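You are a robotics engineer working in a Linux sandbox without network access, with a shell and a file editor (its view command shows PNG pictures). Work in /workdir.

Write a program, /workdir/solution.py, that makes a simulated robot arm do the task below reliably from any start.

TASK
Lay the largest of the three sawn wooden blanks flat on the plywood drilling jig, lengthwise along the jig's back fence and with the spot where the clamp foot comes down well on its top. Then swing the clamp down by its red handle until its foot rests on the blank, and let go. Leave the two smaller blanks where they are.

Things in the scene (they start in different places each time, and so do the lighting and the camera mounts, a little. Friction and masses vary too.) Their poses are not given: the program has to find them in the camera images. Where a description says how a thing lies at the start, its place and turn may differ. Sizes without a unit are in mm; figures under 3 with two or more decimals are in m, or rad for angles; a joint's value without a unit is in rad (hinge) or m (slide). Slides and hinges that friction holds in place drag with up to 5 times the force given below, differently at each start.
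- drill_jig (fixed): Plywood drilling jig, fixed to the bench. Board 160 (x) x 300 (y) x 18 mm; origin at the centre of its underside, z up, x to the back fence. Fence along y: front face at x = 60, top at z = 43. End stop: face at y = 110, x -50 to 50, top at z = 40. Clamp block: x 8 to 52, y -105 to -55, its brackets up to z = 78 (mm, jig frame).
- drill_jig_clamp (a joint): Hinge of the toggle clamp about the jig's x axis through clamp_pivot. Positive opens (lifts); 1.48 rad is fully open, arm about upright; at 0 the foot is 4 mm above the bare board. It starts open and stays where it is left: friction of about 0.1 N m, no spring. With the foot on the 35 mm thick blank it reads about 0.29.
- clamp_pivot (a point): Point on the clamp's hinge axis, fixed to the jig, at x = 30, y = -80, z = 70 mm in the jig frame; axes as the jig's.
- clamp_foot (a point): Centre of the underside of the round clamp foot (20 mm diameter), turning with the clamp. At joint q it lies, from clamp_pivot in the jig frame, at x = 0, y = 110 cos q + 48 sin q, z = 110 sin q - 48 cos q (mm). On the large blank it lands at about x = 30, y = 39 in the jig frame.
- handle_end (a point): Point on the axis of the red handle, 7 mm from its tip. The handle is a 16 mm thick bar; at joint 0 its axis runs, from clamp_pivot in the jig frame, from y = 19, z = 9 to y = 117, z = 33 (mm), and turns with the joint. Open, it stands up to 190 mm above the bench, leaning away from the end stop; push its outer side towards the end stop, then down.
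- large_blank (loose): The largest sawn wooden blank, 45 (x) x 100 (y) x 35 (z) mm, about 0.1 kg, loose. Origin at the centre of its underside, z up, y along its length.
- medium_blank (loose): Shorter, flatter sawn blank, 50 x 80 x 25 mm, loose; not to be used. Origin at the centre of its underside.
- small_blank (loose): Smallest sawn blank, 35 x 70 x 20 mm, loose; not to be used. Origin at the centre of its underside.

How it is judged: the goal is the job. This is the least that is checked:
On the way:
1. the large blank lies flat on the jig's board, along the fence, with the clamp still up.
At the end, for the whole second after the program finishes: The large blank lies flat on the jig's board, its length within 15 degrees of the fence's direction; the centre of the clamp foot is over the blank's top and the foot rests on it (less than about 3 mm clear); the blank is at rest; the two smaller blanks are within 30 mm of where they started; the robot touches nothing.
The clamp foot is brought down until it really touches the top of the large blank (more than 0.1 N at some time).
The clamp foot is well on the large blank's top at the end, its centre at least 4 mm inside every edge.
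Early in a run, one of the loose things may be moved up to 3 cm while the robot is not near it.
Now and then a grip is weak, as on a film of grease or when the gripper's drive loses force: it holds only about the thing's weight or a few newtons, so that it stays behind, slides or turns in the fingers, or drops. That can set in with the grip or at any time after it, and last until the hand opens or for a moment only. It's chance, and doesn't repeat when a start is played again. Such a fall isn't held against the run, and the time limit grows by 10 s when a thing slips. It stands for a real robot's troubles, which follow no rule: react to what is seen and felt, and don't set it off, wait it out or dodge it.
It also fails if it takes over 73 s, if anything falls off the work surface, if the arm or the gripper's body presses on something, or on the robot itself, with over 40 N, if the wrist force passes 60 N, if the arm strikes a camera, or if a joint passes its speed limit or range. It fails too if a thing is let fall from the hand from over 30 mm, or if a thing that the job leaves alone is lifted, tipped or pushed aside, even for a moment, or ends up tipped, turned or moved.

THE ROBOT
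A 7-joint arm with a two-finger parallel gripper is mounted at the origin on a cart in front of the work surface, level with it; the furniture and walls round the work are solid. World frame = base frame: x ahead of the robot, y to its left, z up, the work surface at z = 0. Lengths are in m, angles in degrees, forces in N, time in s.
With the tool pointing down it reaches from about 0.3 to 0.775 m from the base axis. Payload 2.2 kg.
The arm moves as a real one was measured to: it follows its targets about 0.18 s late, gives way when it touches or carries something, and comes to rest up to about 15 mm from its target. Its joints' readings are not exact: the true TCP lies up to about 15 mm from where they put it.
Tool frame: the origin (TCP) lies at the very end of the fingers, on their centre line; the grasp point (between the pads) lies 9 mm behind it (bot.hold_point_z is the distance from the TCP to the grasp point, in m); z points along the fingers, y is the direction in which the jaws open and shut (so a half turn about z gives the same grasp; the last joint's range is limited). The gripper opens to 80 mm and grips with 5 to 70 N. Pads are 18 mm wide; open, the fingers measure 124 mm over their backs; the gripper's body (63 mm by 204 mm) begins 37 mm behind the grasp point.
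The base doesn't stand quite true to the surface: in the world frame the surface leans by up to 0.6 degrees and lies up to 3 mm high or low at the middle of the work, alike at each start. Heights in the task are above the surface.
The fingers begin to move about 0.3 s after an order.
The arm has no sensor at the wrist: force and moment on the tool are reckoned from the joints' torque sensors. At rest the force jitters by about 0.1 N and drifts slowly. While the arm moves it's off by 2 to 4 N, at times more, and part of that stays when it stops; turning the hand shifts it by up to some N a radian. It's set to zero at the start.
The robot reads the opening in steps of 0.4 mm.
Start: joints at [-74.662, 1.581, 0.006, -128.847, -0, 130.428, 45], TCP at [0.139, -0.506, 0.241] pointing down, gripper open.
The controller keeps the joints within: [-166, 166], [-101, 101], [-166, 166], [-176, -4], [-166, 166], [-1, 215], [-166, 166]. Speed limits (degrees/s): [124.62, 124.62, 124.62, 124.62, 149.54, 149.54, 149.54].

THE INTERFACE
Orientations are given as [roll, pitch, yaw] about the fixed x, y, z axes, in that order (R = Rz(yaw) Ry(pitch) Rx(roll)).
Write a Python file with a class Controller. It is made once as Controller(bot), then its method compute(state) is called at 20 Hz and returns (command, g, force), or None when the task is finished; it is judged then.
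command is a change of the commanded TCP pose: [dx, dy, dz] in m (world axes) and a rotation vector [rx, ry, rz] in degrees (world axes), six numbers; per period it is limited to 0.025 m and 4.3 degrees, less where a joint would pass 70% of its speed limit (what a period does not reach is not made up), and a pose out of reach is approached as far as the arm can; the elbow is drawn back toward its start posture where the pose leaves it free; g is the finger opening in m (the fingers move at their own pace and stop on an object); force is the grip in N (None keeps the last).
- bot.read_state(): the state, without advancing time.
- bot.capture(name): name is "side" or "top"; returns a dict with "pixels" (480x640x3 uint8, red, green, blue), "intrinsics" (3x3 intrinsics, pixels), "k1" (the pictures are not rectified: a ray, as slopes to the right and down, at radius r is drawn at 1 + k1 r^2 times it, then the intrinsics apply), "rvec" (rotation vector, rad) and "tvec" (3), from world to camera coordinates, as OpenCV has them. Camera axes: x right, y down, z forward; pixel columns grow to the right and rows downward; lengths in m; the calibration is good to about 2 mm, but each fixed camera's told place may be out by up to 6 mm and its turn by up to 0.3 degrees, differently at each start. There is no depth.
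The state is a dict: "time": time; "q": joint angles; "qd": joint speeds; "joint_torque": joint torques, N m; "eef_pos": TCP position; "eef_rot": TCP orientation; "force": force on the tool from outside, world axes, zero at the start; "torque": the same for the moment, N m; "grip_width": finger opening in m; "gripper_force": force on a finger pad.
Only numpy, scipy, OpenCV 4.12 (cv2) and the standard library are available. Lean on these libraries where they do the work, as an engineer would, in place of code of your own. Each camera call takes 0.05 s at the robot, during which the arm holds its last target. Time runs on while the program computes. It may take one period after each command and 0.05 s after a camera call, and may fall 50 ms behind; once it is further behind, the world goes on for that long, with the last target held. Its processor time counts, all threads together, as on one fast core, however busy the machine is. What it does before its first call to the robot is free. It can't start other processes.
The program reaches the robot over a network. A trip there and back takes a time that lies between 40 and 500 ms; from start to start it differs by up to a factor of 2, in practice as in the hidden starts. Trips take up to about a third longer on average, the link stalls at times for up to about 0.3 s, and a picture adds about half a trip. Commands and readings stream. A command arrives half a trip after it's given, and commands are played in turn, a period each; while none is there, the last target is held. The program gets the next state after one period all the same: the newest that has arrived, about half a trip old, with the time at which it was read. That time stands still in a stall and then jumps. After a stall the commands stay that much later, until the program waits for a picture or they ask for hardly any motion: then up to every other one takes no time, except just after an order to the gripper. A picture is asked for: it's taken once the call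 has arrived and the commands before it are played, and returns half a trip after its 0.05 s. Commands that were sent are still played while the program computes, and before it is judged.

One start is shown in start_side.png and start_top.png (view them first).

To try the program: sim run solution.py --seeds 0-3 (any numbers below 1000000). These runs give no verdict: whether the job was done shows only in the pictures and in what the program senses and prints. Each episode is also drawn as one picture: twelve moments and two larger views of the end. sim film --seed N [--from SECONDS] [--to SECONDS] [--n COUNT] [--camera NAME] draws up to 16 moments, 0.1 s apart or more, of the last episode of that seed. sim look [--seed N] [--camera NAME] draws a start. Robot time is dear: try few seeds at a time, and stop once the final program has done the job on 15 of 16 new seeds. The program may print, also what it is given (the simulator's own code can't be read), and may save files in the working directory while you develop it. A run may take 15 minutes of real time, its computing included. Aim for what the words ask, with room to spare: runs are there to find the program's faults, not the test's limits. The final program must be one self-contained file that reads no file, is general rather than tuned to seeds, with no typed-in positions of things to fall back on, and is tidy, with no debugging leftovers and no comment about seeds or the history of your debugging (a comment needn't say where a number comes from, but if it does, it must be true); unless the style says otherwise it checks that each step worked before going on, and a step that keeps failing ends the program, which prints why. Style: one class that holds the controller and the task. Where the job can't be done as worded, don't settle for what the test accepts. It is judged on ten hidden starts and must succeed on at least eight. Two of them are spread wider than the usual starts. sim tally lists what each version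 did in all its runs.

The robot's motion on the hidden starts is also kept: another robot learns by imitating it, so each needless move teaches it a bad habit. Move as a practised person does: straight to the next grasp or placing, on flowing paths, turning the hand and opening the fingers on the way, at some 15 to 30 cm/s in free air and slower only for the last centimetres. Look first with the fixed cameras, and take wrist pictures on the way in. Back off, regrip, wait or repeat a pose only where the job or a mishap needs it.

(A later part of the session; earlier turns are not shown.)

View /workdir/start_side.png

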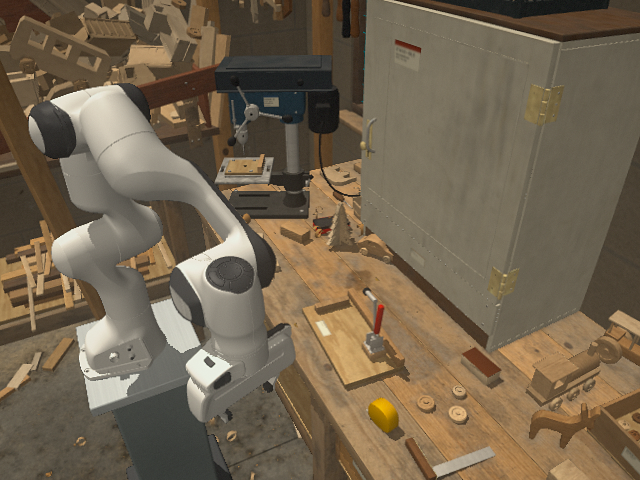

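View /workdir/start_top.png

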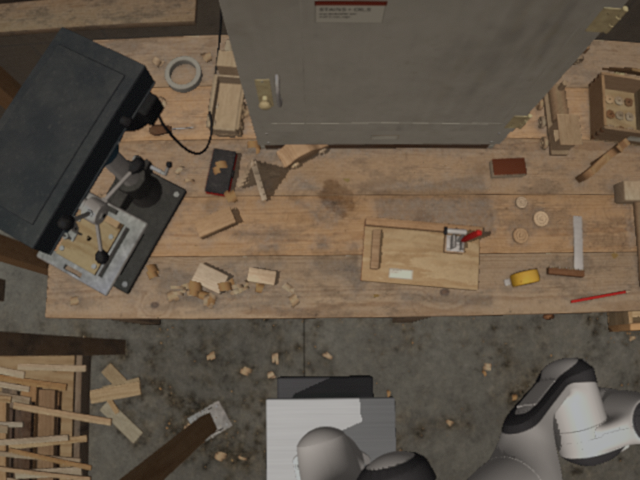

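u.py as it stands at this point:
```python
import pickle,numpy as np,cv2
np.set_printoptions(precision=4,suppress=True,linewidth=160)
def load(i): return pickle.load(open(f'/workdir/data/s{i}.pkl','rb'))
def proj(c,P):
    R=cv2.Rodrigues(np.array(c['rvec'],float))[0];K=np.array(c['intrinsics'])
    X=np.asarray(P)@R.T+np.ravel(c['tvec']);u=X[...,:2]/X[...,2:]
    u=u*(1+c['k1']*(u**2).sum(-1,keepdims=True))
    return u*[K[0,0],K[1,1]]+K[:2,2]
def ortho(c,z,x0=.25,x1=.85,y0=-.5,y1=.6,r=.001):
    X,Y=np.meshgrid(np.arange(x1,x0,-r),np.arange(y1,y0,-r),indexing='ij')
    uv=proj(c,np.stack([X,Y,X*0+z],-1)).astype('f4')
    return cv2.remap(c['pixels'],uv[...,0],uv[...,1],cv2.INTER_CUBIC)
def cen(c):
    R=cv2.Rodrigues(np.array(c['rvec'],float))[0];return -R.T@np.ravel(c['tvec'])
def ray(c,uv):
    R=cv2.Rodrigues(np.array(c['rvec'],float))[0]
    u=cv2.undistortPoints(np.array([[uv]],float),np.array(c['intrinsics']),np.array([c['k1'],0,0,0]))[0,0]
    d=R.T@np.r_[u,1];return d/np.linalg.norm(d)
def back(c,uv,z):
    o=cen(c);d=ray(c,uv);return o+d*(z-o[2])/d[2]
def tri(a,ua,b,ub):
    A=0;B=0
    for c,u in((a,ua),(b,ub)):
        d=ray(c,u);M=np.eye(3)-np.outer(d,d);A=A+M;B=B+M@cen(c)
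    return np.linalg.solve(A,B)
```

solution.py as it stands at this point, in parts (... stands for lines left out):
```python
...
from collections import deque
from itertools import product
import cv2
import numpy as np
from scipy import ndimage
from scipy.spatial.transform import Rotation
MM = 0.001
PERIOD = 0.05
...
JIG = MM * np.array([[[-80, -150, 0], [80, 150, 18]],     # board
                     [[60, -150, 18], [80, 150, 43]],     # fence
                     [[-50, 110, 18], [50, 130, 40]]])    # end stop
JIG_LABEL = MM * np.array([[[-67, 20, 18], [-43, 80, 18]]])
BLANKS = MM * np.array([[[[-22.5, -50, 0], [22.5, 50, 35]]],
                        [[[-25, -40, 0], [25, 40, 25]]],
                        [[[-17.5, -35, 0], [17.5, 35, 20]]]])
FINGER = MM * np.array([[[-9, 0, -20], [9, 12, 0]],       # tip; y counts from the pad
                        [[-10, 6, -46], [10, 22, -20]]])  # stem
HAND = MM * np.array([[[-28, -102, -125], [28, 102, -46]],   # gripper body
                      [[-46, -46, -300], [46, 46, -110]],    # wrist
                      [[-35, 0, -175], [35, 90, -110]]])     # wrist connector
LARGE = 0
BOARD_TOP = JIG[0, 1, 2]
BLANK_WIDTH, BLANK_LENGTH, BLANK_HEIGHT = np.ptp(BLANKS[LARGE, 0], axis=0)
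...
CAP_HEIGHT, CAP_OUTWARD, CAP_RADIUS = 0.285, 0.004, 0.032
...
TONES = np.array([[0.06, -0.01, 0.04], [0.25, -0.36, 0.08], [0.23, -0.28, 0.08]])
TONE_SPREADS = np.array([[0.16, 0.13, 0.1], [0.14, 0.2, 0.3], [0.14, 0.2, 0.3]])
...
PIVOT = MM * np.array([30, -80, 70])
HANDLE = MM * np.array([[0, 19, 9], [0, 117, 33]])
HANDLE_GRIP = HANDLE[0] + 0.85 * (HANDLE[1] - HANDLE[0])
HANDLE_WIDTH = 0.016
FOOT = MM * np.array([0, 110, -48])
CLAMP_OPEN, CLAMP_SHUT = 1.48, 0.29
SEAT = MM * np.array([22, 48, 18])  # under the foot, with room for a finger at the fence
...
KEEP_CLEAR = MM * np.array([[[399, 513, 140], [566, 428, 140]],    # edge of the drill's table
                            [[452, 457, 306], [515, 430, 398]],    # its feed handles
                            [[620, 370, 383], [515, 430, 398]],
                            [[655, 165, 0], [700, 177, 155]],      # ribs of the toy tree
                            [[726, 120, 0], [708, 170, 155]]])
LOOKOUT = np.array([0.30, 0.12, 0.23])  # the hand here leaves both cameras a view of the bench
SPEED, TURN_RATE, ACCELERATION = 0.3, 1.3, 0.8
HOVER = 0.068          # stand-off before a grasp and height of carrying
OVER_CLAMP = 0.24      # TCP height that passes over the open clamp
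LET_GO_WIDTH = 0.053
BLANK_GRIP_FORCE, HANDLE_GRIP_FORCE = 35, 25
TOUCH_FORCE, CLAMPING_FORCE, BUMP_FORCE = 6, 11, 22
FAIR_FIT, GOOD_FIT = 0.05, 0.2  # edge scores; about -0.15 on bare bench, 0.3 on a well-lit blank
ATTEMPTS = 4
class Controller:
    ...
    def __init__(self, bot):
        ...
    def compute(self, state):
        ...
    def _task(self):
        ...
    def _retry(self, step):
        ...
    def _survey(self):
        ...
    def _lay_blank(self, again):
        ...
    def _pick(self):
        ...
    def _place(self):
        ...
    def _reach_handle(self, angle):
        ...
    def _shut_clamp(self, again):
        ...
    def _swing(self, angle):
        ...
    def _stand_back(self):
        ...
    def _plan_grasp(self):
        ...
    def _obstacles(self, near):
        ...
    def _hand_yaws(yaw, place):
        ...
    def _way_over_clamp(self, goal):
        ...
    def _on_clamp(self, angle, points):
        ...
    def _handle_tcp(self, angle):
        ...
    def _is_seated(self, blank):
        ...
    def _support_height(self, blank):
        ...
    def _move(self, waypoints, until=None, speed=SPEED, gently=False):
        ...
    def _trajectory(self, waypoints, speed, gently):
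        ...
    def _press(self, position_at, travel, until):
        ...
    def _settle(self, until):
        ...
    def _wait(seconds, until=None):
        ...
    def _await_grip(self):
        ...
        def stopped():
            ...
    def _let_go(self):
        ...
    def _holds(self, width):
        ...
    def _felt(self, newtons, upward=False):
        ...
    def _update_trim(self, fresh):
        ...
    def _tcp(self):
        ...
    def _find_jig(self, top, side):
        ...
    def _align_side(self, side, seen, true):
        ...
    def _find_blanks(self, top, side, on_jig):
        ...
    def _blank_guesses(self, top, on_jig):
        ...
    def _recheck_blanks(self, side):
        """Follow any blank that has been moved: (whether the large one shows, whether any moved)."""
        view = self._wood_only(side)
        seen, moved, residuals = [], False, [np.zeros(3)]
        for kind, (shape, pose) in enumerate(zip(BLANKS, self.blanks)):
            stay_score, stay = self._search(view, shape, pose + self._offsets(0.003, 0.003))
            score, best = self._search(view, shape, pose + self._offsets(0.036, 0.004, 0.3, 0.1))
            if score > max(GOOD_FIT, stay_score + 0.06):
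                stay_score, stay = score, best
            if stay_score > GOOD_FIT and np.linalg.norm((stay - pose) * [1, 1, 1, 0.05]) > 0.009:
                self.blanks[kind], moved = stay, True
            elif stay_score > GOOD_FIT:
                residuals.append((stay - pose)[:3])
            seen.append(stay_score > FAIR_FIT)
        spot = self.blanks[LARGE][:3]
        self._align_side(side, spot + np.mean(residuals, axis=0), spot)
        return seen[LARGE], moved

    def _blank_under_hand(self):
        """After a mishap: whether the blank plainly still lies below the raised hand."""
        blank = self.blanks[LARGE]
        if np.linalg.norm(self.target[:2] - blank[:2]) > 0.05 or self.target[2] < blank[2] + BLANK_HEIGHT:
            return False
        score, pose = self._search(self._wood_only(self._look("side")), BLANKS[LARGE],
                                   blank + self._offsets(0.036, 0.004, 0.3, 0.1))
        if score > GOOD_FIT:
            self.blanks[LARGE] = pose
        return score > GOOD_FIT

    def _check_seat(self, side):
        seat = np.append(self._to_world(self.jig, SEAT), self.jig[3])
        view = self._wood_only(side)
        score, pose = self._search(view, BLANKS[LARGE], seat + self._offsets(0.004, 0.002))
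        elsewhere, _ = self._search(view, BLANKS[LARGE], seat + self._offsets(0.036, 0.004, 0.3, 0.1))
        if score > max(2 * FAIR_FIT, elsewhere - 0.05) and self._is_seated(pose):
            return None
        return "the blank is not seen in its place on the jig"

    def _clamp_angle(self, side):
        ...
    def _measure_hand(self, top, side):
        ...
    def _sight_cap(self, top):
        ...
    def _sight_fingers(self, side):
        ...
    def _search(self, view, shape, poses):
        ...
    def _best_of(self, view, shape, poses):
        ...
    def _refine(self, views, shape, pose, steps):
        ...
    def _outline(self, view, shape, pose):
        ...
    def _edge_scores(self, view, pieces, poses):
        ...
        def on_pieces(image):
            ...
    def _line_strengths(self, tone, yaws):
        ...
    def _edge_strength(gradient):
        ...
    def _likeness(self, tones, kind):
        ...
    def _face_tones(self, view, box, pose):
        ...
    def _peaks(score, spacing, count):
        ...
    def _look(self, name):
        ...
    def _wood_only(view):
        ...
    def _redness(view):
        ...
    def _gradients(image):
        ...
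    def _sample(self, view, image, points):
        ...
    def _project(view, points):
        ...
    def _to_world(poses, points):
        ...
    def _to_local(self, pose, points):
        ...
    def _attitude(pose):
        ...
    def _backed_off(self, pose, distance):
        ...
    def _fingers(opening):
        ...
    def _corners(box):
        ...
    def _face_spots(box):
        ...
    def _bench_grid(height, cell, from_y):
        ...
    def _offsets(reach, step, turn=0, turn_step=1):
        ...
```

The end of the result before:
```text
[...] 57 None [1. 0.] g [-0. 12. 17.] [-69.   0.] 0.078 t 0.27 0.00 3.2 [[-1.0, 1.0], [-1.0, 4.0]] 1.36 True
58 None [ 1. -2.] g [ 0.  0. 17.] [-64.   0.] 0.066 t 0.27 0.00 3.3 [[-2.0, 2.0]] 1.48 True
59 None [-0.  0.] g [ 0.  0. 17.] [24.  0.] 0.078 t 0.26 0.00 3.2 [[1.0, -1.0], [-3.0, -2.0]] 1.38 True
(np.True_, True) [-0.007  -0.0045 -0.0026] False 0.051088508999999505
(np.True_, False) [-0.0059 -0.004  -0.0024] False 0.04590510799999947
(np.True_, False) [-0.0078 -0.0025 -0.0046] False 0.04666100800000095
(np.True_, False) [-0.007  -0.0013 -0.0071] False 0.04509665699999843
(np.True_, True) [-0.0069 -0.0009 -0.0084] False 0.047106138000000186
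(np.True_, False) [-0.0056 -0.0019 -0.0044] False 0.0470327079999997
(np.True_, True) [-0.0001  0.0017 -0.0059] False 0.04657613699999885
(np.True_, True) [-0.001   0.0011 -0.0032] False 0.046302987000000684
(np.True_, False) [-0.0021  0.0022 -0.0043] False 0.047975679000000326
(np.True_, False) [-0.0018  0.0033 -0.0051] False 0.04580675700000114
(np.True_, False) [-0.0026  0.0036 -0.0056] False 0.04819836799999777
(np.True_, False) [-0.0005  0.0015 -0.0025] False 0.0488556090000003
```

```bash
cd /workdir; python3 - <<'E'
s=open('solution.py').read()
a=s.index("        view = self._wood_only(side)\n        seen, moved");b=s.index("    def _blank_under_hand")
s=s[:a]+'''        view, fits = self._wood_only(side), []
        for shape, pose in zip(BLANKS, self.blanks):
            near = self._search(view, shape, pose + self._offsets(0.006, 0.003))
            far = self._search(view, shape, pose + self._offsets(0.036, 0.004, 0.3, 0.1))
            fits.append(far if far[0] > max(GOOD_FIT, near[0] + 0.06) else near)
        shifts = {kind: pose - self.blanks[kind] for kind, (score, pose) in enumerate(fits) if score > GOOD_FIT}
        # A small shift that the blanks share is what the cameras still disagree by here.
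        small = [shift for shift in shifts.values() if np.linalg.norm(shift[:2] * [2, 1]) < 0.013]
        common = np.median(small or [np.zeros(4)], axis=0) * [1, 1, 0, 0]
        moved = [kind for kind in shifts if np.linalg.norm((shifts[kind] - common) * [1, 1, 0, 0.05]) > 0.008]
        for kind in moved:
            self.blanks[kind] = fits[kind][1] - common
        spot = self.blanks[LARGE][:3]
        self._align_side(side, spot + common[:3], spot)
        return fits[LARGE][0] > FAIR_FIT, bool(moved)

'''+s[b:]
open('solution.py','w').write(s)
E
cat > dbg_tail.py <<'E'


import pickle
_Base = Controller
class _Bot:
    def __init__(s,b): s.b=b; s.hold_point_z=b.hold_point_z; s.shots=[]
    def read_state(s): return s.b.read_state()
    def capture(s,n):
        c=s.b.capture(n); s.shots.append((n,c,s.b.read_state())); return c
class Controller(_Base):
    def __init__(s,bot):
        super().__init__(_Bot(bot)); s.log=[]; np.set_printoptions(precision=1,suppress=True)
    def _task(s):
        r=yield from super()._task()
        print('end',s.state['time'])
        if TRUTH:
            yield from s._stand_back(); yield from s._wait(.2)
            t,d=s._look('top'),s._look('side'); seat=np.append(s._to_world(s.jig,SEAT),s.jig[3])
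            for v in (t,d):
                e,p=s._search(s._wood_only(v),BLANKS[0],seat+s._offsets(.012,.003)); print('truth %.2f'%e,s._to_local(s.jig,p[:3])*1e3,round(np.degrees(p[3]-s.jig[3]),1))
        return r
    def _measure_hand(s,*a):
        super()._measure_hand(*a); print('hand',s.hand_error*1e3,'trip %.2f'%s.trip)
    def _recheck_blanks(s,*a):
        b=np.array(s.blanks); r=super()._recheck_blanks(*a); print('recheck',bool(r[0]),r[1],((np.array(s.blanks)-b)*1e3).round().tolist() if r[1] else ''); return r
    def _plan_grasp(s):
        g,o=super()._plan_grasp(); print('grasp',g[:3]*1e3,np.degrees(g[3:]),o); return g,o
    def _clamp_angle(s,*a):
        r=super()._clamp_angle(*a); print('angle %.2f'%r); return r
    def compute(s,st):
        r=super().compute(st); g=s.steps; names=[]
        while g is not None and g.gi_frame: names.append(g.gi_code.co_name); g=g.gi_yieldfrom
        s.log.append((st,s.target.copy(),s.trim.copy(),s.hand_error.copy(),s.opening,''.join(names[4:])))
        if r is None:
            n=int(s.bot.shots[0][1]['pixels'].sum()); print('FILE',n)
            pickle.dump((s.log,s.bot.shots,s.jig),open(f'/workdir/data/tmp{n}.pkl','wb'))
        return r
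E
cat > rd.sh <<'E'
(cat solution.py dbg_tail.py; echo "TRUTH=${2:-0}"; [ -n "$3" ] && cat $3) > dbg.py
sim run dbg.py --seeds $1 | tee out.txt | grep -v FILE | sed 's/(forces smoothed.*limit)//'
awk '/^seed [0-9]+:/{s=$2;sub(":","",s)} /FILE/{system("mv data/tmp"$2".pkl data/r"s".pkl")}' out.txt
E
cat > lg.py <<'E'
from u import *; import sys
log,sh,jig=pickle.load(open(f'data/r{sys.argv[1]}.pkl','rb'));c,s=np.cos(jig[3]),np.sin(jig[3]);R=np.array([[c,s,0],[-s,c,0],[0,0,1]])
a,b,n=map(float,sys.argv[2:5]);f=lambda v:' '.join('%6.1f'%x for x in v)
for st,t,tr,he,o,nm in [l for l in log if a<l[0]['time']<b][::int(n)]:
    print('%5.2f'%st['time'],f(R@(t[:3]-jig[:3])*1e3),'|',f(R@(st['eef_pos']+he-jig[:3])*1e3),'|',f(R@tr[:3]*1e3),'|F',f(R@st['force']),'|%4.1f %2.0f %4.0f'%(st['grip_width']*1e3,st['gripper_force'],st['eef_rot'][2]-np.degrees(jig[3])),nm)
E
bash rd.sh 2-3 1; python3 lg.py 3 3.5 30 3
```

```text
seed 2: ran (22.52 s, 0.42 s of it while the program computed)
  peaks : {'wrist_N': 19.71, 'joint_speed': 0.39}
  printed:
    grasp [550.7 309.3  17. ] [-52.3   0. ] 0.078
    recheck True True [[13.0, 0.0, 0.0, 42.0], [0.0, 0.0, 0.0, 0.0], [0.0, 0.0, 0.0, 0.0]]
    hand [-1.7 -0.8 -0.7] trip 0.17
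    grasp [564.1 309.7  17. ] [-49.9   0. ] 0.078
    angle 0.26
    end 18.3083
    truth 0.24 [24.1 58.5 18. ] -1.5
    truth 0.30 [21.8 58.3 18. ] -0.8
    Done: the large blank is clamped.
seed 3: ran (32.79 s, 0.77 s of it while the program computed)
  peaks : {'wrist_N': 22.02, 'joint_speed': 0.6}
  printed:
    grasp [549.  178.1  17. ] [30.  0.] 0.078
    recheck False False 
    hand [-7.8 -4.2 -1.3] trip 0.21
    4.6 s: the blank is no longer where it was
    grasp [569.7 169.9  17. ] [30.  0.] 0.078
    recheck True False 
    hand [-6.4 -4.9 -4.4] trip 0.24
    16.6 s: the blank is not seen in its place on the jig
    angle 0.33
    end 28.65
    truth 0.22 [23.5 55.2 18. ] -3.9
    truth 0.16 [20.3 54.5 18. ] -3.1
    Done: the large blank is clamped.
seed 2 drawn, picture: /workdir/pics/film_10_2.png
seed 3 drawn, picture: /workdir/pics/film_10_3.png
2 run
 3.52  101.7  316.7  101.3 |   18.7  237.8  153.7 |   -1.1    0.4   -1.9 |F   -1.9   -2.0   -1.8 |78.0  0    2 _pick_move
 3.67  117.0  335.1   91.0 |   45.6  269.7  136.8 |   -0.4   -0.4   -2.2 |F   -4.7   -1.6   -3.1 |78.0  0    9 _pick_move
 3.81  123.8  343.2   86.5 |   70.8  299.6  121.0 |    0.4   -1.3   -2.6 |F   -2.4    0.5   -1.8 |78.0  0   14 _pick_move
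 3.98  126.0  345.9   85.0 |   95.8  327.9  103.0 |    1.3   -2.3   -3.1 |F   -1.5    1.6   -2.3 |78.0  0   18 _pick_wait
 4.99  117.4  343.3   89.7 |  114.4  340.6   82.6 |    1.7   -2.8   -2.8 |F   -4.8   -0.1   -0.7 |78.0  0   19 _stand_back_move
 5.14  116.0  343.3  111.4 |  114.4  340.6   82.6 |    1.9   -2.7   -2.3 |F   -4.7   -0.2   -0.6 |78.0  0   19 _stand_back_move
 5.30  101.1  343.1  127.3 |  115.2  340.3   83.1 |    2.1   -2.5   -1.8 |F   -4.8    0.0   -1.3 |78.0  0   19 _stand_back_move
 5.45   67.5  342.7  142.2 |  117.7  340.1   90.4 |    1.9   -2.1   -1.8 |F   -2.6   -1.1   -2.1 |78.0  0   18 _stand_back_move
 5.58   26.6  342.2  160.4 |  118.2  340.7  106.4 |    1.6   -1.6   -1.8 |F   -0.6   -0.6   -2.0 |78.0  0   17 _stand_back_move
 5.72  -14.3  341.7  178.6 |  107.3  342.8  123.4 |    1.2   -1.5   -2.3 |F    1.3   -1.4   -1.1 |78.0  0   17 _stand_back_move
 5.90  -55.2  341.2  196.9 |   71.8  344.5  141.7 |    1.0   -1.6   -2.5 |F   -0.8   -0.7   -3.6 |78.0  0   17 _stand_back_move
 6.05  -93.3  340.7  213.8 |   33.0  345.3  159.5 |    0.9   -1.8   -2.7 |F   -1.2    1.0   -2.0 |78.0  0   17 _stand_back_move
 6.20 -116.4  340.4  224.1 |   -8.9  345.9  178.5 |    0.9   -2.2   -2.9 |F   -1.1   -0.6   -1.5 |78.0  0   17 _stand_back_move
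 6.35 -126.5  340.3  228.6 |  -50.6  344.7  197.5 |    0.8   -2.5   -3.1 |F   -1.8   -0.1   -2.3 |78.0  0   17 _stand_back_move
 6.50 -127.9  340.2  229.1 |  -85.2  342.2  214.0 |    0.9   -2.5   -3.3 |F   -2.4   -0.1   -0.7 |78.0  0   17 _pick_move
 7.32 -112.5  339.8  220.9 | -121.1  336.4  225.5 |    1.0   -1.9   -3.2 |F   -2.7    0.1   -0.4 |78.0  0   17 _pick_move
 7.51  -81.8  339.1  204.7 | -121.1  336.4  225.5 |    1.0   -1.1   -3.1 |F   -2.8   -0.1   -0.5 |78.0  0   17 _pick_move
 7.67  -42.7  338.1  184.0 | -120.8  336.3  225.4 |    1.0   -0.2   -3.1 |F   -2.9    0.1    0.3 |78.0  0   17 _pick_move
 7.81   -3.7  337.2  163.4 | -114.1  337.2  221.7 |    1.0    0.4   -3.1 |F   -4.2   -0.7   -0.7 |78.0  0   17 _pick_move
 7.97   35.4  336.2  142.7 |  -91.0  340.5  210.9 |    1.0    0.4   -3.2 |F   -3.0   -0.7   -1.3 |78.0  0   18 _pick_move
 8.12   74.4  335.3  122.1 |  -56.1  341.2  195.0 |    0.9    0.2   -3.4 |F   -4.1   -1.5   -0.8 |78.0  0   19 _pick_move
 8.27  110.4  334.4  103.1 |  -16.5  339.7  174.2 |    0.7    0.0   -3.7 |F   -1.9   -1.5   -2.0 |78.0  0   20 _pick_move
 8.42  132.1  333.9   91.6 |   23.3  337.7  151.7 |    0.6   -0.1   -3.9 |F   -3.0   -2.3   -2.9 |78.0  0   20 _pick_move
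 8.57  141.6  333.7   86.6 |   62.2  334.8  129.7 |    0.5   -0.1   -4.0 |F   -1.8    0.2   -3.7 |78.0  0   20 _pick_move
 8.72  144.6  333.6   85.0 |   97.5  332.6  108.9 |    0.5    0.1   -4.0 |F   -2.1    0.2   -2.1 |78.0  0   19 _pick_wait
 9.54  145.6  332.9   76.0 |  142.1  333.3   79.7 |    0.3    0.1   -3.4 |F   -3.3    0.3   -2.5 |78.0  0   19 _pick_move
 9.69  144.8  333.5   57.6 |  142.1  333.2   79.6 |    0.5    0.0   -2.7 |F   -3.1    0.4   -2.5 |78.0  0   19 _pick_move
 9.84  144.6  333.6   43.1 |  141.6  332.9   78.6 |    1.1   -0.0   -2.7 |F   -2.9    0.4   -1.9 |78.0  0   19 _pick_move
 9.99  144.6  333.6   32.7 |  138.8  332.8   69.8 |    2.2   -0.0   -2.7 |F   -2.6    0.3   -0.2 |78.0  0   19 _pick_move
10.12  144.6  333.6   25.2 |  137.0  333.0   55.7 |    3.7    0.1   -2.7 |F   -2.1    0.5   -1.1 |78.0  0   19 _pick_move
10.28  144.6  333.6   19.8 |  136.8  332.9   40.5 |    5.3    0.2   -2.7 |F   -2.5   -1.7   -2.2 |78.0  0   19 _pick_move
10.42  144.6  333.6   17.0 |  138.2  332.7   30.7 |    6.8    0.4   -2.7 |F   -3.8   -0.6   -2.9 |78.0  0   19 _pick_settle_wait
10.59  144.6  333.6   17.0 |  140.6  332.6   23.6 |    7.9    0.6   -2.7 |F   -3.8    0.2   -2.2 |78.0  0   18 _pick_settle_wait
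10.74  144.6  333.6   17.0 |  142.5  332.6   19.7 |    8.5    0.8   -2.7 |F   -3.2   -0.8   -2.7 |78.0  0   18 _pick_await_grip_wait
10.88  144.6  333.6   17.0 |  144.2  332.6   18.2 |    8.7    1.1   -2.7 |F   -3.5   -0.6   -2.1 |78.0  0   18 _pick_await_grip_wait
11.03  144.6  333.6   17.0 |  145.7  332.7   18.3 |    8.5    1.3   -2.7 |F   -3.3   -0.6   -2.3 |78.0  0   18 _pick_await_grip_wait
11.19  144.6  333.6   17.0 |  146.7  332.8   18.6 |    8.2    1.4   -2.7 |F   -3.2   -0.3   -2.2 |76.5  0   18 _pick_await_grip_wait
11.34  144.6  333.6   17.0 |  146.8  332.8   18.6 |    7.7    1.6   -3.0 |F   -3.3   -0.6   -2.6 |63.0  0   18 _pick_await_grip_wait
11.47  144.6  333.6   17.0 |  146.8  332.9   18.5 |    7.1    1.8   -3.3 |F   -3.2   -0.5   -2.7 |49.8  0   18 _pick_await_grip_wait
11.63  144.6  333.6   19.0 |  146.8  332.7   18.5 |    6.6    2.0   -3.7 |F   -3.8   -0.6   -1.5 |44.9 35   18 _place_move
11.78  145.2  333.4   36.5 |  146.8  332.8   18.5 |    6.1    2.2   -4.0 |F   -4.1   -0.9   -0.9 |44.9 35   18 _place_move
11.94  145.4  331.4   66.1 |  146.9  332.8   18.5 |    5.5    2.4   -4.1 |F   -4.2   -0.7   -0.6 |44.9 35   18 _place_move
12.09  140.5  318.8   82.8 |  147.3  333.2   18.9 |    5.0    2.5   -4.1 |F   -3.6   -0.5   -5.0 |44.9 35   18 _place_move
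12.23  128.9  292.2   86.5 |  150.0  333.8   27.3 |    4.1    2.5   -4.1 |F   -3.1   -0.9   -6.2 |44.9 35   18 _place_move
12.39  111.6  253.0   86.5 |  154.6  332.6   53.1 |    2.8    2.4   -4.1 |F   -2.5   -0.6   -2.6 |44.9 35   20 _place_move
12.53   94.2  213.4   86.5 |  155.0  322.7   74.0 |    0.8    2.5   -4.5 |F   -2.1    2.3   -2.7 |44.9 35   23 _place_move
12.67   76.9  174.4   86.5 |  145.3  297.2   79.7 |   -0.8    3.2   -4.3 |F   -2.0    0.0   -3.9 |44.9 35   29 _place_move
12.83   59.9  135.7   86.5 |  124.6  249.6   76.5 |   -2.1    3.8   -3.5 |F   -3.5   -0.1   -2.4 |44.9 35   38 _place_move
12.98   44.4  100.6   86.5 |  104.2  205.9   73.8 |   -3.1    4.3   -2.5 |F   -1.5   -1.5   -5.7 |44.9 35   47 _place_move
13.13   32.9   74.6   86.5 |   84.0  166.8   73.7 |   -3.8    4.7   -1.5 |F   -3.2   -1.9   -3.4 |44.9 35   56 _place_move
13.29   24.9   56.5   81.1 |   63.6  128.0   75.5 |   -4.4    5.0   -0.5 |F   -3.5   -0.8   -5.3 |44.9 35   66 _place_move
13.42   22.1   50.2   66.9 |   49.0  100.2   77.2 |   -4.8    5.2    0.5 |F   -2.4   -2.2   -4.4 |44.9 35   73 _place_move
13.58   22.0   49.9   55.3 |   33.9   72.2   78.5 |   -5.2    5.2    1.3 |F   -1.6   -1.7   -4.9 |44.9 35   80 _place_move
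13.73   22.0   49.9   46.9 |   24.3   57.6   76.1 |   -5.2    5.2    1.5 |F   -2.5   -2.6   -3.5 |44.9 35   84 _place_move
13.88   22.0   49.9   40.9 |   19.5   54.9   69.0 |   -4.5    5.1    1.4 |F   -2.4   -1.9   -2.2 |44.9 35   86 _place_move
14.04   22.0   49.9   36.5 |   18.1   56.6   58.2 |   -3.5    4.2    1.5 |F   -2.6   -1.2   -2.5 |44.9 35   87 _place_move
14.18   22.0   49.9   49.0 |   18.9   56.7   52.8 |   -2.7    2.8    1.6 |F   -4.1   -0.4    5.3 |44.9 35   87 _place_let_go_wait
14.34   22.0   49.9   49.0 |   19.6   56.5   52.8 |   -2.0    1.5    1.7 |F   -3.5   -0.2    5.1 |44.9 35   87 _place_let_go_wait
14.48   22.0   49.9   49.0 |   20.1   56.3   53.1 |   -1.5    0.0    1.1 |F   -2.8   -0.2    2.1 |44.9 35   87 _place_let_go_wait
14.64   22.0   49.9   49.0 |   20.2   56.2   53.2 |   -1.0   -1.5   -0.2 |F   -3.1   -0.2    0.2 |44.9 35   88 _place_let_go_wait
14.79   22.4   49.9   54.8 |   19.5   55.0   53.1 |   -0.5   -2.9   -1.2 |F   -3.6   -0.1   -2.6 |52.0  0   88 _reach_handle_move
14.93   23.8   49.9   77.8 |   18.8   53.6   53.0 |    0.2   -3.9   -2.2 |F   -3.4   -0.2   -2.3 |52.8  0   89 _reach_handle_move
15.08   26.2   49.9  117.4 |   18.1   52.4   52.8 |    1.2   -4.6   -2.3 |F   -4.4   -0.7   -2.8 |53.2  0   90 _reach_handle_move
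15.22   28.3   47.4  153.0 |   19.9   50.8   54.6 |    1.9   -5.0   -2.4 |F   -3.9   -0.9   -2.9 |53.2  0   90 _reach_handle_move
15.38   29.5   33.5  171.4 |   24.0   47.4   69.0 |    1.9   -4.8   -2.4 |F   -2.9   -1.7   -4.0 |53.2  0   91 _reach_handle_move
15.53   30.0    5.9  176.3 |   30.1   42.4  107.0 |    1.5   -4.0   -2.5 |F   -2.0   -3.4   -4.3 |53.2  0   91 _reach_handle_move
15.69   30.0  -36.2  172.1 |   33.7   37.9  149.2 |    0.8   -3.1   -2.2 |F    0.2   -1.5   -0.8 |53.2  0   91 _reach_handle_move
15.83   30.0  -71.8  168.6 |   33.2   27.8  171.2 |    0.2   -3.1   -2.3 |F    0.0   -2.4    0.3 |53.2  0   91 _reach_handle_move
15.98   30.0  -90.7  166.7 |   29.2    2.7  178.2 |    0.0   -3.1   -3.1 |F   -1.4   -2.6    0.2 |53.2  0   91 _reach_handle_move
16.14   30.0  -98.6  165.9 |   23.6  -38.4  176.9 |    0.5   -3.1   -3.8 |F   -4.1   -3.2   -1.7 |53.2  0   90 _reach_handle_move
16.29   30.0 -100.0  165.7 |   20.7  -73.1  171.0 |    1.3   -2.7   -4.0 |F   -3.3   -2.8   -0.6 |53.2  0   90 _stand_back_let_go_wait
16.76   30.0 -100.0  165.7 |   27.1  -99.1  162.1 |    1.8   -1.9   -3.3 |F   -4.5   -2.1   -2.2 |52.8  0   90 _stand_back_let_go_wait
16.91   30.0 -100.0  165.7 |   27.4  -99.4  162.7 |    2.4   -1.6   -2.6 |F   -4.5   -1.8   -2.3 |40.7  0   90 _stand_back_let_go_wait
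17.06   30.0 -100.0  165.7 |   27.5  -99.5  162.9 |    2.9   -1.6   -1.9 |F   -4.4   -1.6   -2.4 |27.9  0   90 _stand_back_let_go_wait
17.21   30.0 -100.0  165.7 |   27.7  -99.6  163.3 |    3.5   -1.6   -1.3 |F   -4.1   -1.6   -2.3 |40.0  0   90 _stand_back_let_go_wait
17.35   30.0 -100.0  165.7 |   27.9  -99.8  163.8 |    4.0   -1.7   -0.8 |F   -4.2   -1.4   -2.0 |53.9  0   90 _stand_back_let_go_wait
17.50   30.0 -100.0  177.8 |   28.3 -100.1  164.5 |    4.5   -1.7   -0.4 |F   -4.3   -1.2   -2.1 |60.7  0   90 _stand_back_move
17.65   30.0 -100.0  207.1 |   28.7 -100.4  165.2 |    4.8   -1.6   -0.3 |F   -3.9   -1.3   -2.3 |61.1  0   90 _stand_back_move
17.81   27.2  -92.2  230.6 |   29.8 -101.3  168.0 |    5.0   -1.4   -0.3 |F   -3.7   -1.0   -2.8 |61.1  0   90 _stand_back_move
17.96   19.4  -70.8  239.2 |   32.3 -103.3  182.0 |    4.7   -0.9   -0.3 |F   -2.7   -1.5   -2.7 |61.1  0   90 _stand_back_move
18.10    5.8  -33.1  238.5 |   33.6 -102.6  208.1 |    4.0   -0.2   -0.3 |F   -2.7   -3.0   -1.7 |61.1  0   90 _stand_back_move
18.26   -9.6    9.1  237.5 |   33.5  -92.2  233.6 |    3.1    0.4   -1.1 |F   -1.0   -6.2    0.3 |61.1  0   91 _stand_back_move
18.40  -24.9   51.4  236.6 |   28.9  -68.1  239.8 |    1.7    0.3   -2.0 |F   -0.6   -6.4   -1.5 |61.1  0   91 _stand_back_move
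18.55  -40.2   93.6  235.6 |   18.2  -27.5  236.6 |    0.5   -0.2   -2.1 |F   -0.6   -4.1   -2.7 |61.1  0   92 _stand_back_move
18.71  -55.5  135.9  234.6 |    3.6   20.1  233.4 |   -0.8   -0.6   -1.9 |F   -1.8   -1.1   -2.8 |61.1  0   92 _stand_back_move
18.84  -70.9  178.1  233.7 |  -11.3   59.6  232.3 |   -2.0   -0.9   -1.6 |F   -1.1   -1.2   -2.1 |61.1  0   92 _stand_back_move
19.01  -86.2  220.4  232.7 |  -30.8  107.8  231.7 |   -3.0   -1.3   -1.3 |F   -3.2   -3.4   -3.0 |61.1  0   92 _stand_back_move
19.15 -101.5  262.6  231.8 |  -47.4  149.0  231.3 |   -3.9   -1.6   -1.1 |F   -3.1   -2.9   -2.0 |61.1  0   92 _stand_back_move
19.31 -115.8  302.1  230.9 |  -65.2  194.9  230.7 |   -4.7   -1.9   -0.9 |F   -2.7   -3.3   -0.7 |61.1  0   91 _stand_back_move
19.46 -124.6  326.3  230.3 |  -81.3  238.1  229.8 |   -5.4   -2.2   -0.7 |F   -2.3   -3.2   -2.1 |61.1  0   91 _stand_back_move
19.61 -128.4  336.8  230.1 |  -97.6  280.4  228.8 |   -6.2   -2.5   -0.5 |F   -2.6   -2.8   -2.9 |61.1  0   91 _stand_back_move
19.76 -128.9  338.2  230.0 | -112.5  313.3  228.7 |   -6.5   -3.2   -0.3 |F   -1.5   -1.7   -1.7 |61.1  0   91 _reach_handle_move
20.63 -123.1  322.1  230.0 | -127.6  335.2  228.5 |   -6.3   -3.7   -0.0 |F   -1.8   -0.9   -0.8 |61.1  0   90 _reach_handle_move
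20.77 -111.3  289.5  230.0 | -127.6  335.1  228.5 |   -6.3   -3.8    0.3 |F   -1.9   -0.6   -0.8 |61.1  0   90 _reach_handle_move
20.93  -96.2  248.1  230.0 | -126.6  330.6  229.3 |   -6.3   -3.8    0.5 |F   -1.3    0.8   -0.9 |61.1  0   89 _reach_handle_move
21.08  -81.2  206.6  230.0 | -123.1  308.8  231.4 |   -5.8   -3.5    0.4 |F   -3.2   -0.1   -1.4 |61.1  0   88 _reach_handle_move
21.21  -66.2  165.2  230.0 | -117.1  278.6  232.9 |   -4.7   -3.1    0.1 |F   -3.2   -1.4   -1.5 |61.1  0   88 _reach_handle_move
21.38  -51.1  123.7  230.0 | -103.6  233.1  234.7 |   -3.6   -2.7   -0.4 |F   -2.2   -3.5   -2.2 |61.1  0   88 _reach_handle_move
21.52  -36.1   82.3  230.0 |  -89.5  196.0  235.7 |   -2.7   -2.4   -0.8 |F   -1.9   -2.5   -2.0 |61.1  0   88 _reach_handle_move
21.68  -21.1   40.8  230.0 |  -72.6  154.0  235.9 |   -1.9   -2.0   -1.3 |F   -2.9   -1.5   -2.1 |61.1  0   88 _reach_handle_move
21.82   -6.0   -0.7  230.0 |  -57.3  116.1  235.6 |   -1.2   -1.8   -1.8 |F   -2.0   -0.8   -0.3 |61.1  0   88 _reach_handle_move
21.98    9.0  -42.1  230.0 |  -39.8   73.0  235.0 |   -0.7   -1.7   -2.2 |F   -2.3   -1.2   -2.5 |61.1  0   88 _reach_handle_move
22.13   21.4  -76.4  229.5 |  -23.5   31.1  234.1 |   -0.2   -1.5   -2.5 |F   -3.1   -2.7   -2.4 |61.1  0   89 _reach_handle_move
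22.26   28.1  -94.8  219.0 |  -11.1   -3.8  233.3 |    0.2   -1.4   -2.8 |F   -2.0   -1.5   -1.1 |61.1  0   89 _reach_handle_move
22.43   30.0 -100.0  194.4 |    4.6  -50.7  232.3 |    0.7   -1.2   -3.0 |F   -3.1   -1.0   -1.2 |61.1  0   89 _reach_handle_move
22.58   30.0 -100.0  175.3 |   15.2  -79.4  226.4 |    1.4   -0.9   -3.2 |F   -2.9   -3.0   -1.1 |61.1  0   89 _reach_handle_move
22.73   30.0 -100.0  167.4 |   20.5  -92.5  209.3 |    2.4   -0.7   -3.1 |F   -2.0   -3.0   -0.1 |61.1  0   90 _reach_handle_move
22.88   30.0 -100.0  165.7 |   23.0  -95.3  184.6 |    3.5   -1.1   -3.0 |F   -1.6   -1.9   -1.9 |61.1  0   90 _await_grip_wait
23.03   30.0 -100.0  165.7 |   25.2  -94.7  167.0 |    4.5   -1.9   -2.7 |F   -0.3   -3.1   -1.9 |61.1  0   90 _await_grip_wait
23.18   30.0 -100.0  165.7 |   26.9  -94.6  161.6 |    5.3   -3.1   -1.6 |F   -0.7   -2.1   -2.2 |61.1  0   90 _await_grip_wait
23.32   30.0 -100.0  165.7 |   28.7  -95.7  163.2 |    5.8   -4.2   -0.7 |F   -0.0   -2.3   -1.9 |59.9  0   90 _await_grip_wait
23.48   30.0 -100.0  165.7 |   30.2  -97.2  165.2 |    5.8   -5.0   -0.4 |F   -0.3   -2.1   -2.7 |47.1  0   90 _await_grip_wait
23.62   30.0 -100.0  165.7 |   31.1  -98.4  166.5 |    5.6   -5.5   -0.4 |F   -0.2   -2.0   -2.9 |32.0  0   90 _await_grip_wait
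23.78   30.0 -100.0  165.7 |   24.5 -100.0  166.3 |    5.6   -5.5   -0.4 |F  -13.8    2.6    3.0 |16.6  6   90 _await_grip_wait
23.93   30.0  -98.1  166.0 |   23.7 -100.5  166.2 |    5.6   -5.5   -0.4 |F   -7.0    0.2    0.9 |15.1 25   90 _swing_move
24.08   30.0  -81.2  167.5 |   23.7 -100.5  166.2 |    5.6   -5.5   -0.4 |F   -7.7    0.5    1.8 |15.1 25   90 _swing_move
24.21   30.0  -59.2  165.4 |   23.8 -100.5  166.2 |    5.6   -5.5   -0.4 |F   -8.8    0.2    2.7 |15.1 25   90 _swing_move
24.37   30.0  -38.1  158.9 |   24.0 -100.1  166.2 |    5.6   -5.5   -0.4 |F  -11.4   -5.6    0.9 |15.1 25   90 _swing_move
24.53   30.0  -20.7  149.4 |   24.1  -95.1  166.6 |    5.6   -5.5   -0.4 |F  -11.6  -10.6    2.2 |15.1 25   90 _swing_move
24.68   30.0   -9.4  140.7 |   24.4  -81.5  166.6 |    5.6   -5.5   -0.4 |F  -13.8   -8.9    6.2 |15.1 25   90 _swing_move
24.83   30.0   -2.0  133.4 |   24.7  -60.1  163.0 |    5.6   -5.5   -0.4 |F  -14.8   -7.4    5.7 |15.1 25   91 _swing_move
24.98   30.0    2.9  127.8 |   25.0  -39.7  155.1 |    5.6   -5.5   -0.4 |F  -13.7   -3.9    5.9 |15.1 25   91 _swing_move
25.13   30.0    6.2  123.5 |   25.3  -25.4  146.3 |    5.6   -5.5   -0.4 |F  -11.9   -3.2    4.9 |15.1 25   91 _swing_move
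25.27   30.0    7.9  121.3 |   25.5  -17.9  140.5 |    5.6   -5.5   -0.4 |F   -9.5   -4.5    3.5 |15.1 25   91 _swing_press
25.42   30.0    9.2  119.3 |   25.6  -13.8  136.7 |    5.6   -5.5   -0.4 |F   -9.3   -4.9    3.6 |15.1 25   91 _swing_press
25.57   30.0   10.5  117.3 |   25.7  -10.4  133.3 |    5.6   -5.5   -0.4 |F   -9.3   -4.7    2.9 |15.1 25   91 _swing_press
25.73   30.0   11.7  115.2 |   25.8   -8.4  131.2 |    5.6   -5.5   -0.4 |F   -9.5   -5.1    3.8 |15.1 25   91 _swing_press
25.87   30.0   12.9  113.1 |   25.8   -7.1  129.7 |    5.6   -5.5   -0.4 |F   -8.9   -5.5    3.9 |15.1 25   91 _swing_press
26.02   30.0   14.1  111.0 |   25.9   -5.5  127.8 |    5.6   -5.5   -0.4 |F   -9.0   -4.8    3.3 |15.1 25   91 _swing_press
26.18   30.0   15.2  108.9 |   25.9   -3.7  125.6 |    5.6   -5.5   -0.4 |F   -8.5   -4.1    3.4 |15.1 25   91 _swing_press
26.33   30.0   16.2  106.7 |   26.0   -2.1  123.5 |    5.6   -5.5   -0.4 |F   -9.2   -3.7    3.3 |15.1 25   91 _swing_press
26.48   30.0   17.2  104.6 |   26.0   -0.8  121.7 |    5.6   -5.5   -0.4 |F  -10.7   -3.6    6.7 |15.1 25   91 _swing_press
26.62   30.0   18.2  102.3 |   26.0   -0.8  121.7 |    5.6   -5.5   -0.4 |F  -10.9   -3.4    7.8 |15.1 25   91 _swing_press
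26.77   30.0   19.1  100.1 |   26.0   -0.8  121.6 |    5.6   -5.5   -0.4 |F  -11.8   -3.4   10.3 |15.1 25   91 _swing_press
26.92   30.0   19.9   97.9 |   26.1   -0.7  121.5 |    5.6   -5.5   -0.4 |F  -12.6   -3.3   12.4 |15.1 25   91 _swing_press
27.08   30.0   20.2  117.4 |   26.1   -0.7  121.4 |    5.6   -5.5   -0.4 |F  -13.8   -3.3   15.0 |15.1 25   91 _let_go_wait
27.23   30.0   20.2  117.4 |   26.1   -0.6  121.3 |    5.6   -5.5   -0.4 |F  -14.1   -3.5   16.2 |15.1 25   91 _let_go_wait
27.38   30.0   20.2  117.4 |   26.2   -0.7  121.7 |    5.6   -5.5   -0.4 |F  -10.7   -5.6    4.1 |15.1 25   91 _let_go_wait
27.53   30.0   20.2  117.4 |   26.2   -0.7  121.7 |    5.6   -5.5   -0.4 |F  -11.0   -5.7    3.8 |15.1 25   91 _let_go_wait
27.68   30.0   20.2  117.4 |   29.7    5.0  121.3 |    6.1   -1.2   -1.6 |F   -2.5   -3.2   -2.7 |24.5  0   91 _let_go_wait
27.83   30.4   18.3  128.4 |   35.0   14.4  120.9 |    5.2    0.9   -2.5 |F   -2.8   -4.1   -3.0 |40.0  0   92 _move
27.96   31.3   13.9  154.4 |   36.4   16.8  120.6 |    3.7    1.9   -3.1 |F   -3.3   -4.7   -2.1 |50.9  0   92 _move
28.12   31.9   10.8  172.2 |   36.9   17.7  120.6 |    2.1    2.4   -3.0 |F   -3.8   -4.6   -3.2 |52.8  0   91 _move
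28.28   32.1    9.5  179.8 |   38.2   17.0  129.1 |    0.4    2.7   -2.9 |F   -2.1   -4.3   -3.8 |53.2  0   91 _move
28.71   32.2    9.3  187.0 |   35.9   14.6  176.3 |   -0.7    2.3   -3.9 |F   -1.4   -1.7   -2.2 |53.2  0   90 
28.87   32.2    9.3  210.3 |   35.4   14.4  177.0 |   -1.4    1.5   -4.3 |F   -1.1   -1.5   -3.2 |53.2  0   90 
29.02   29.1   15.6  232.1 |   35.0   14.5  177.1 |   -2.1    0.6   -4.4 |F   -0.8   -1.7   -3.4 |53.2  0   90 
29.17   19.8   34.6  239.2 |   34.2   14.3  185.2 |   -2.6   -0.4   -4.4 |F   -1.1   -0.4   -4.6 |53.2  0   90 
29.31    3.0   69.0  238.2 |   33.4   14.5  206.5 |   -3.0   -1.2   -4.4 |F   -2.9   -1.4   -2.2 |53.2  0   90 
29.47  -16.5  108.8  237.0 |   29.5   20.0  228.9 |   -3.2   -1.7   -4.3 |F   -1.0   -3.2   -0.7 |53.2  0   90 
29.62  -36.0  148.7  235.8 |   21.1   42.0  234.2 |   -3.7   -1.9   -4.3 |F   -0.1   -2.9   -0.7 |53.2  0   90 
29.77  -55.5  188.5  234.6 |    5.5   80.7  231.0 |   -4.4   -2.3   -3.7 |F   -1.4   -2.0   -1.8 |53.2  0   90 
29.91  -75.0  228.4  233.4 |  -11.9  120.5  229.4 |   -5.2   -2.6   -3.1 |F   -1.1   -3.7   -0.2 |53.2  0   91
```

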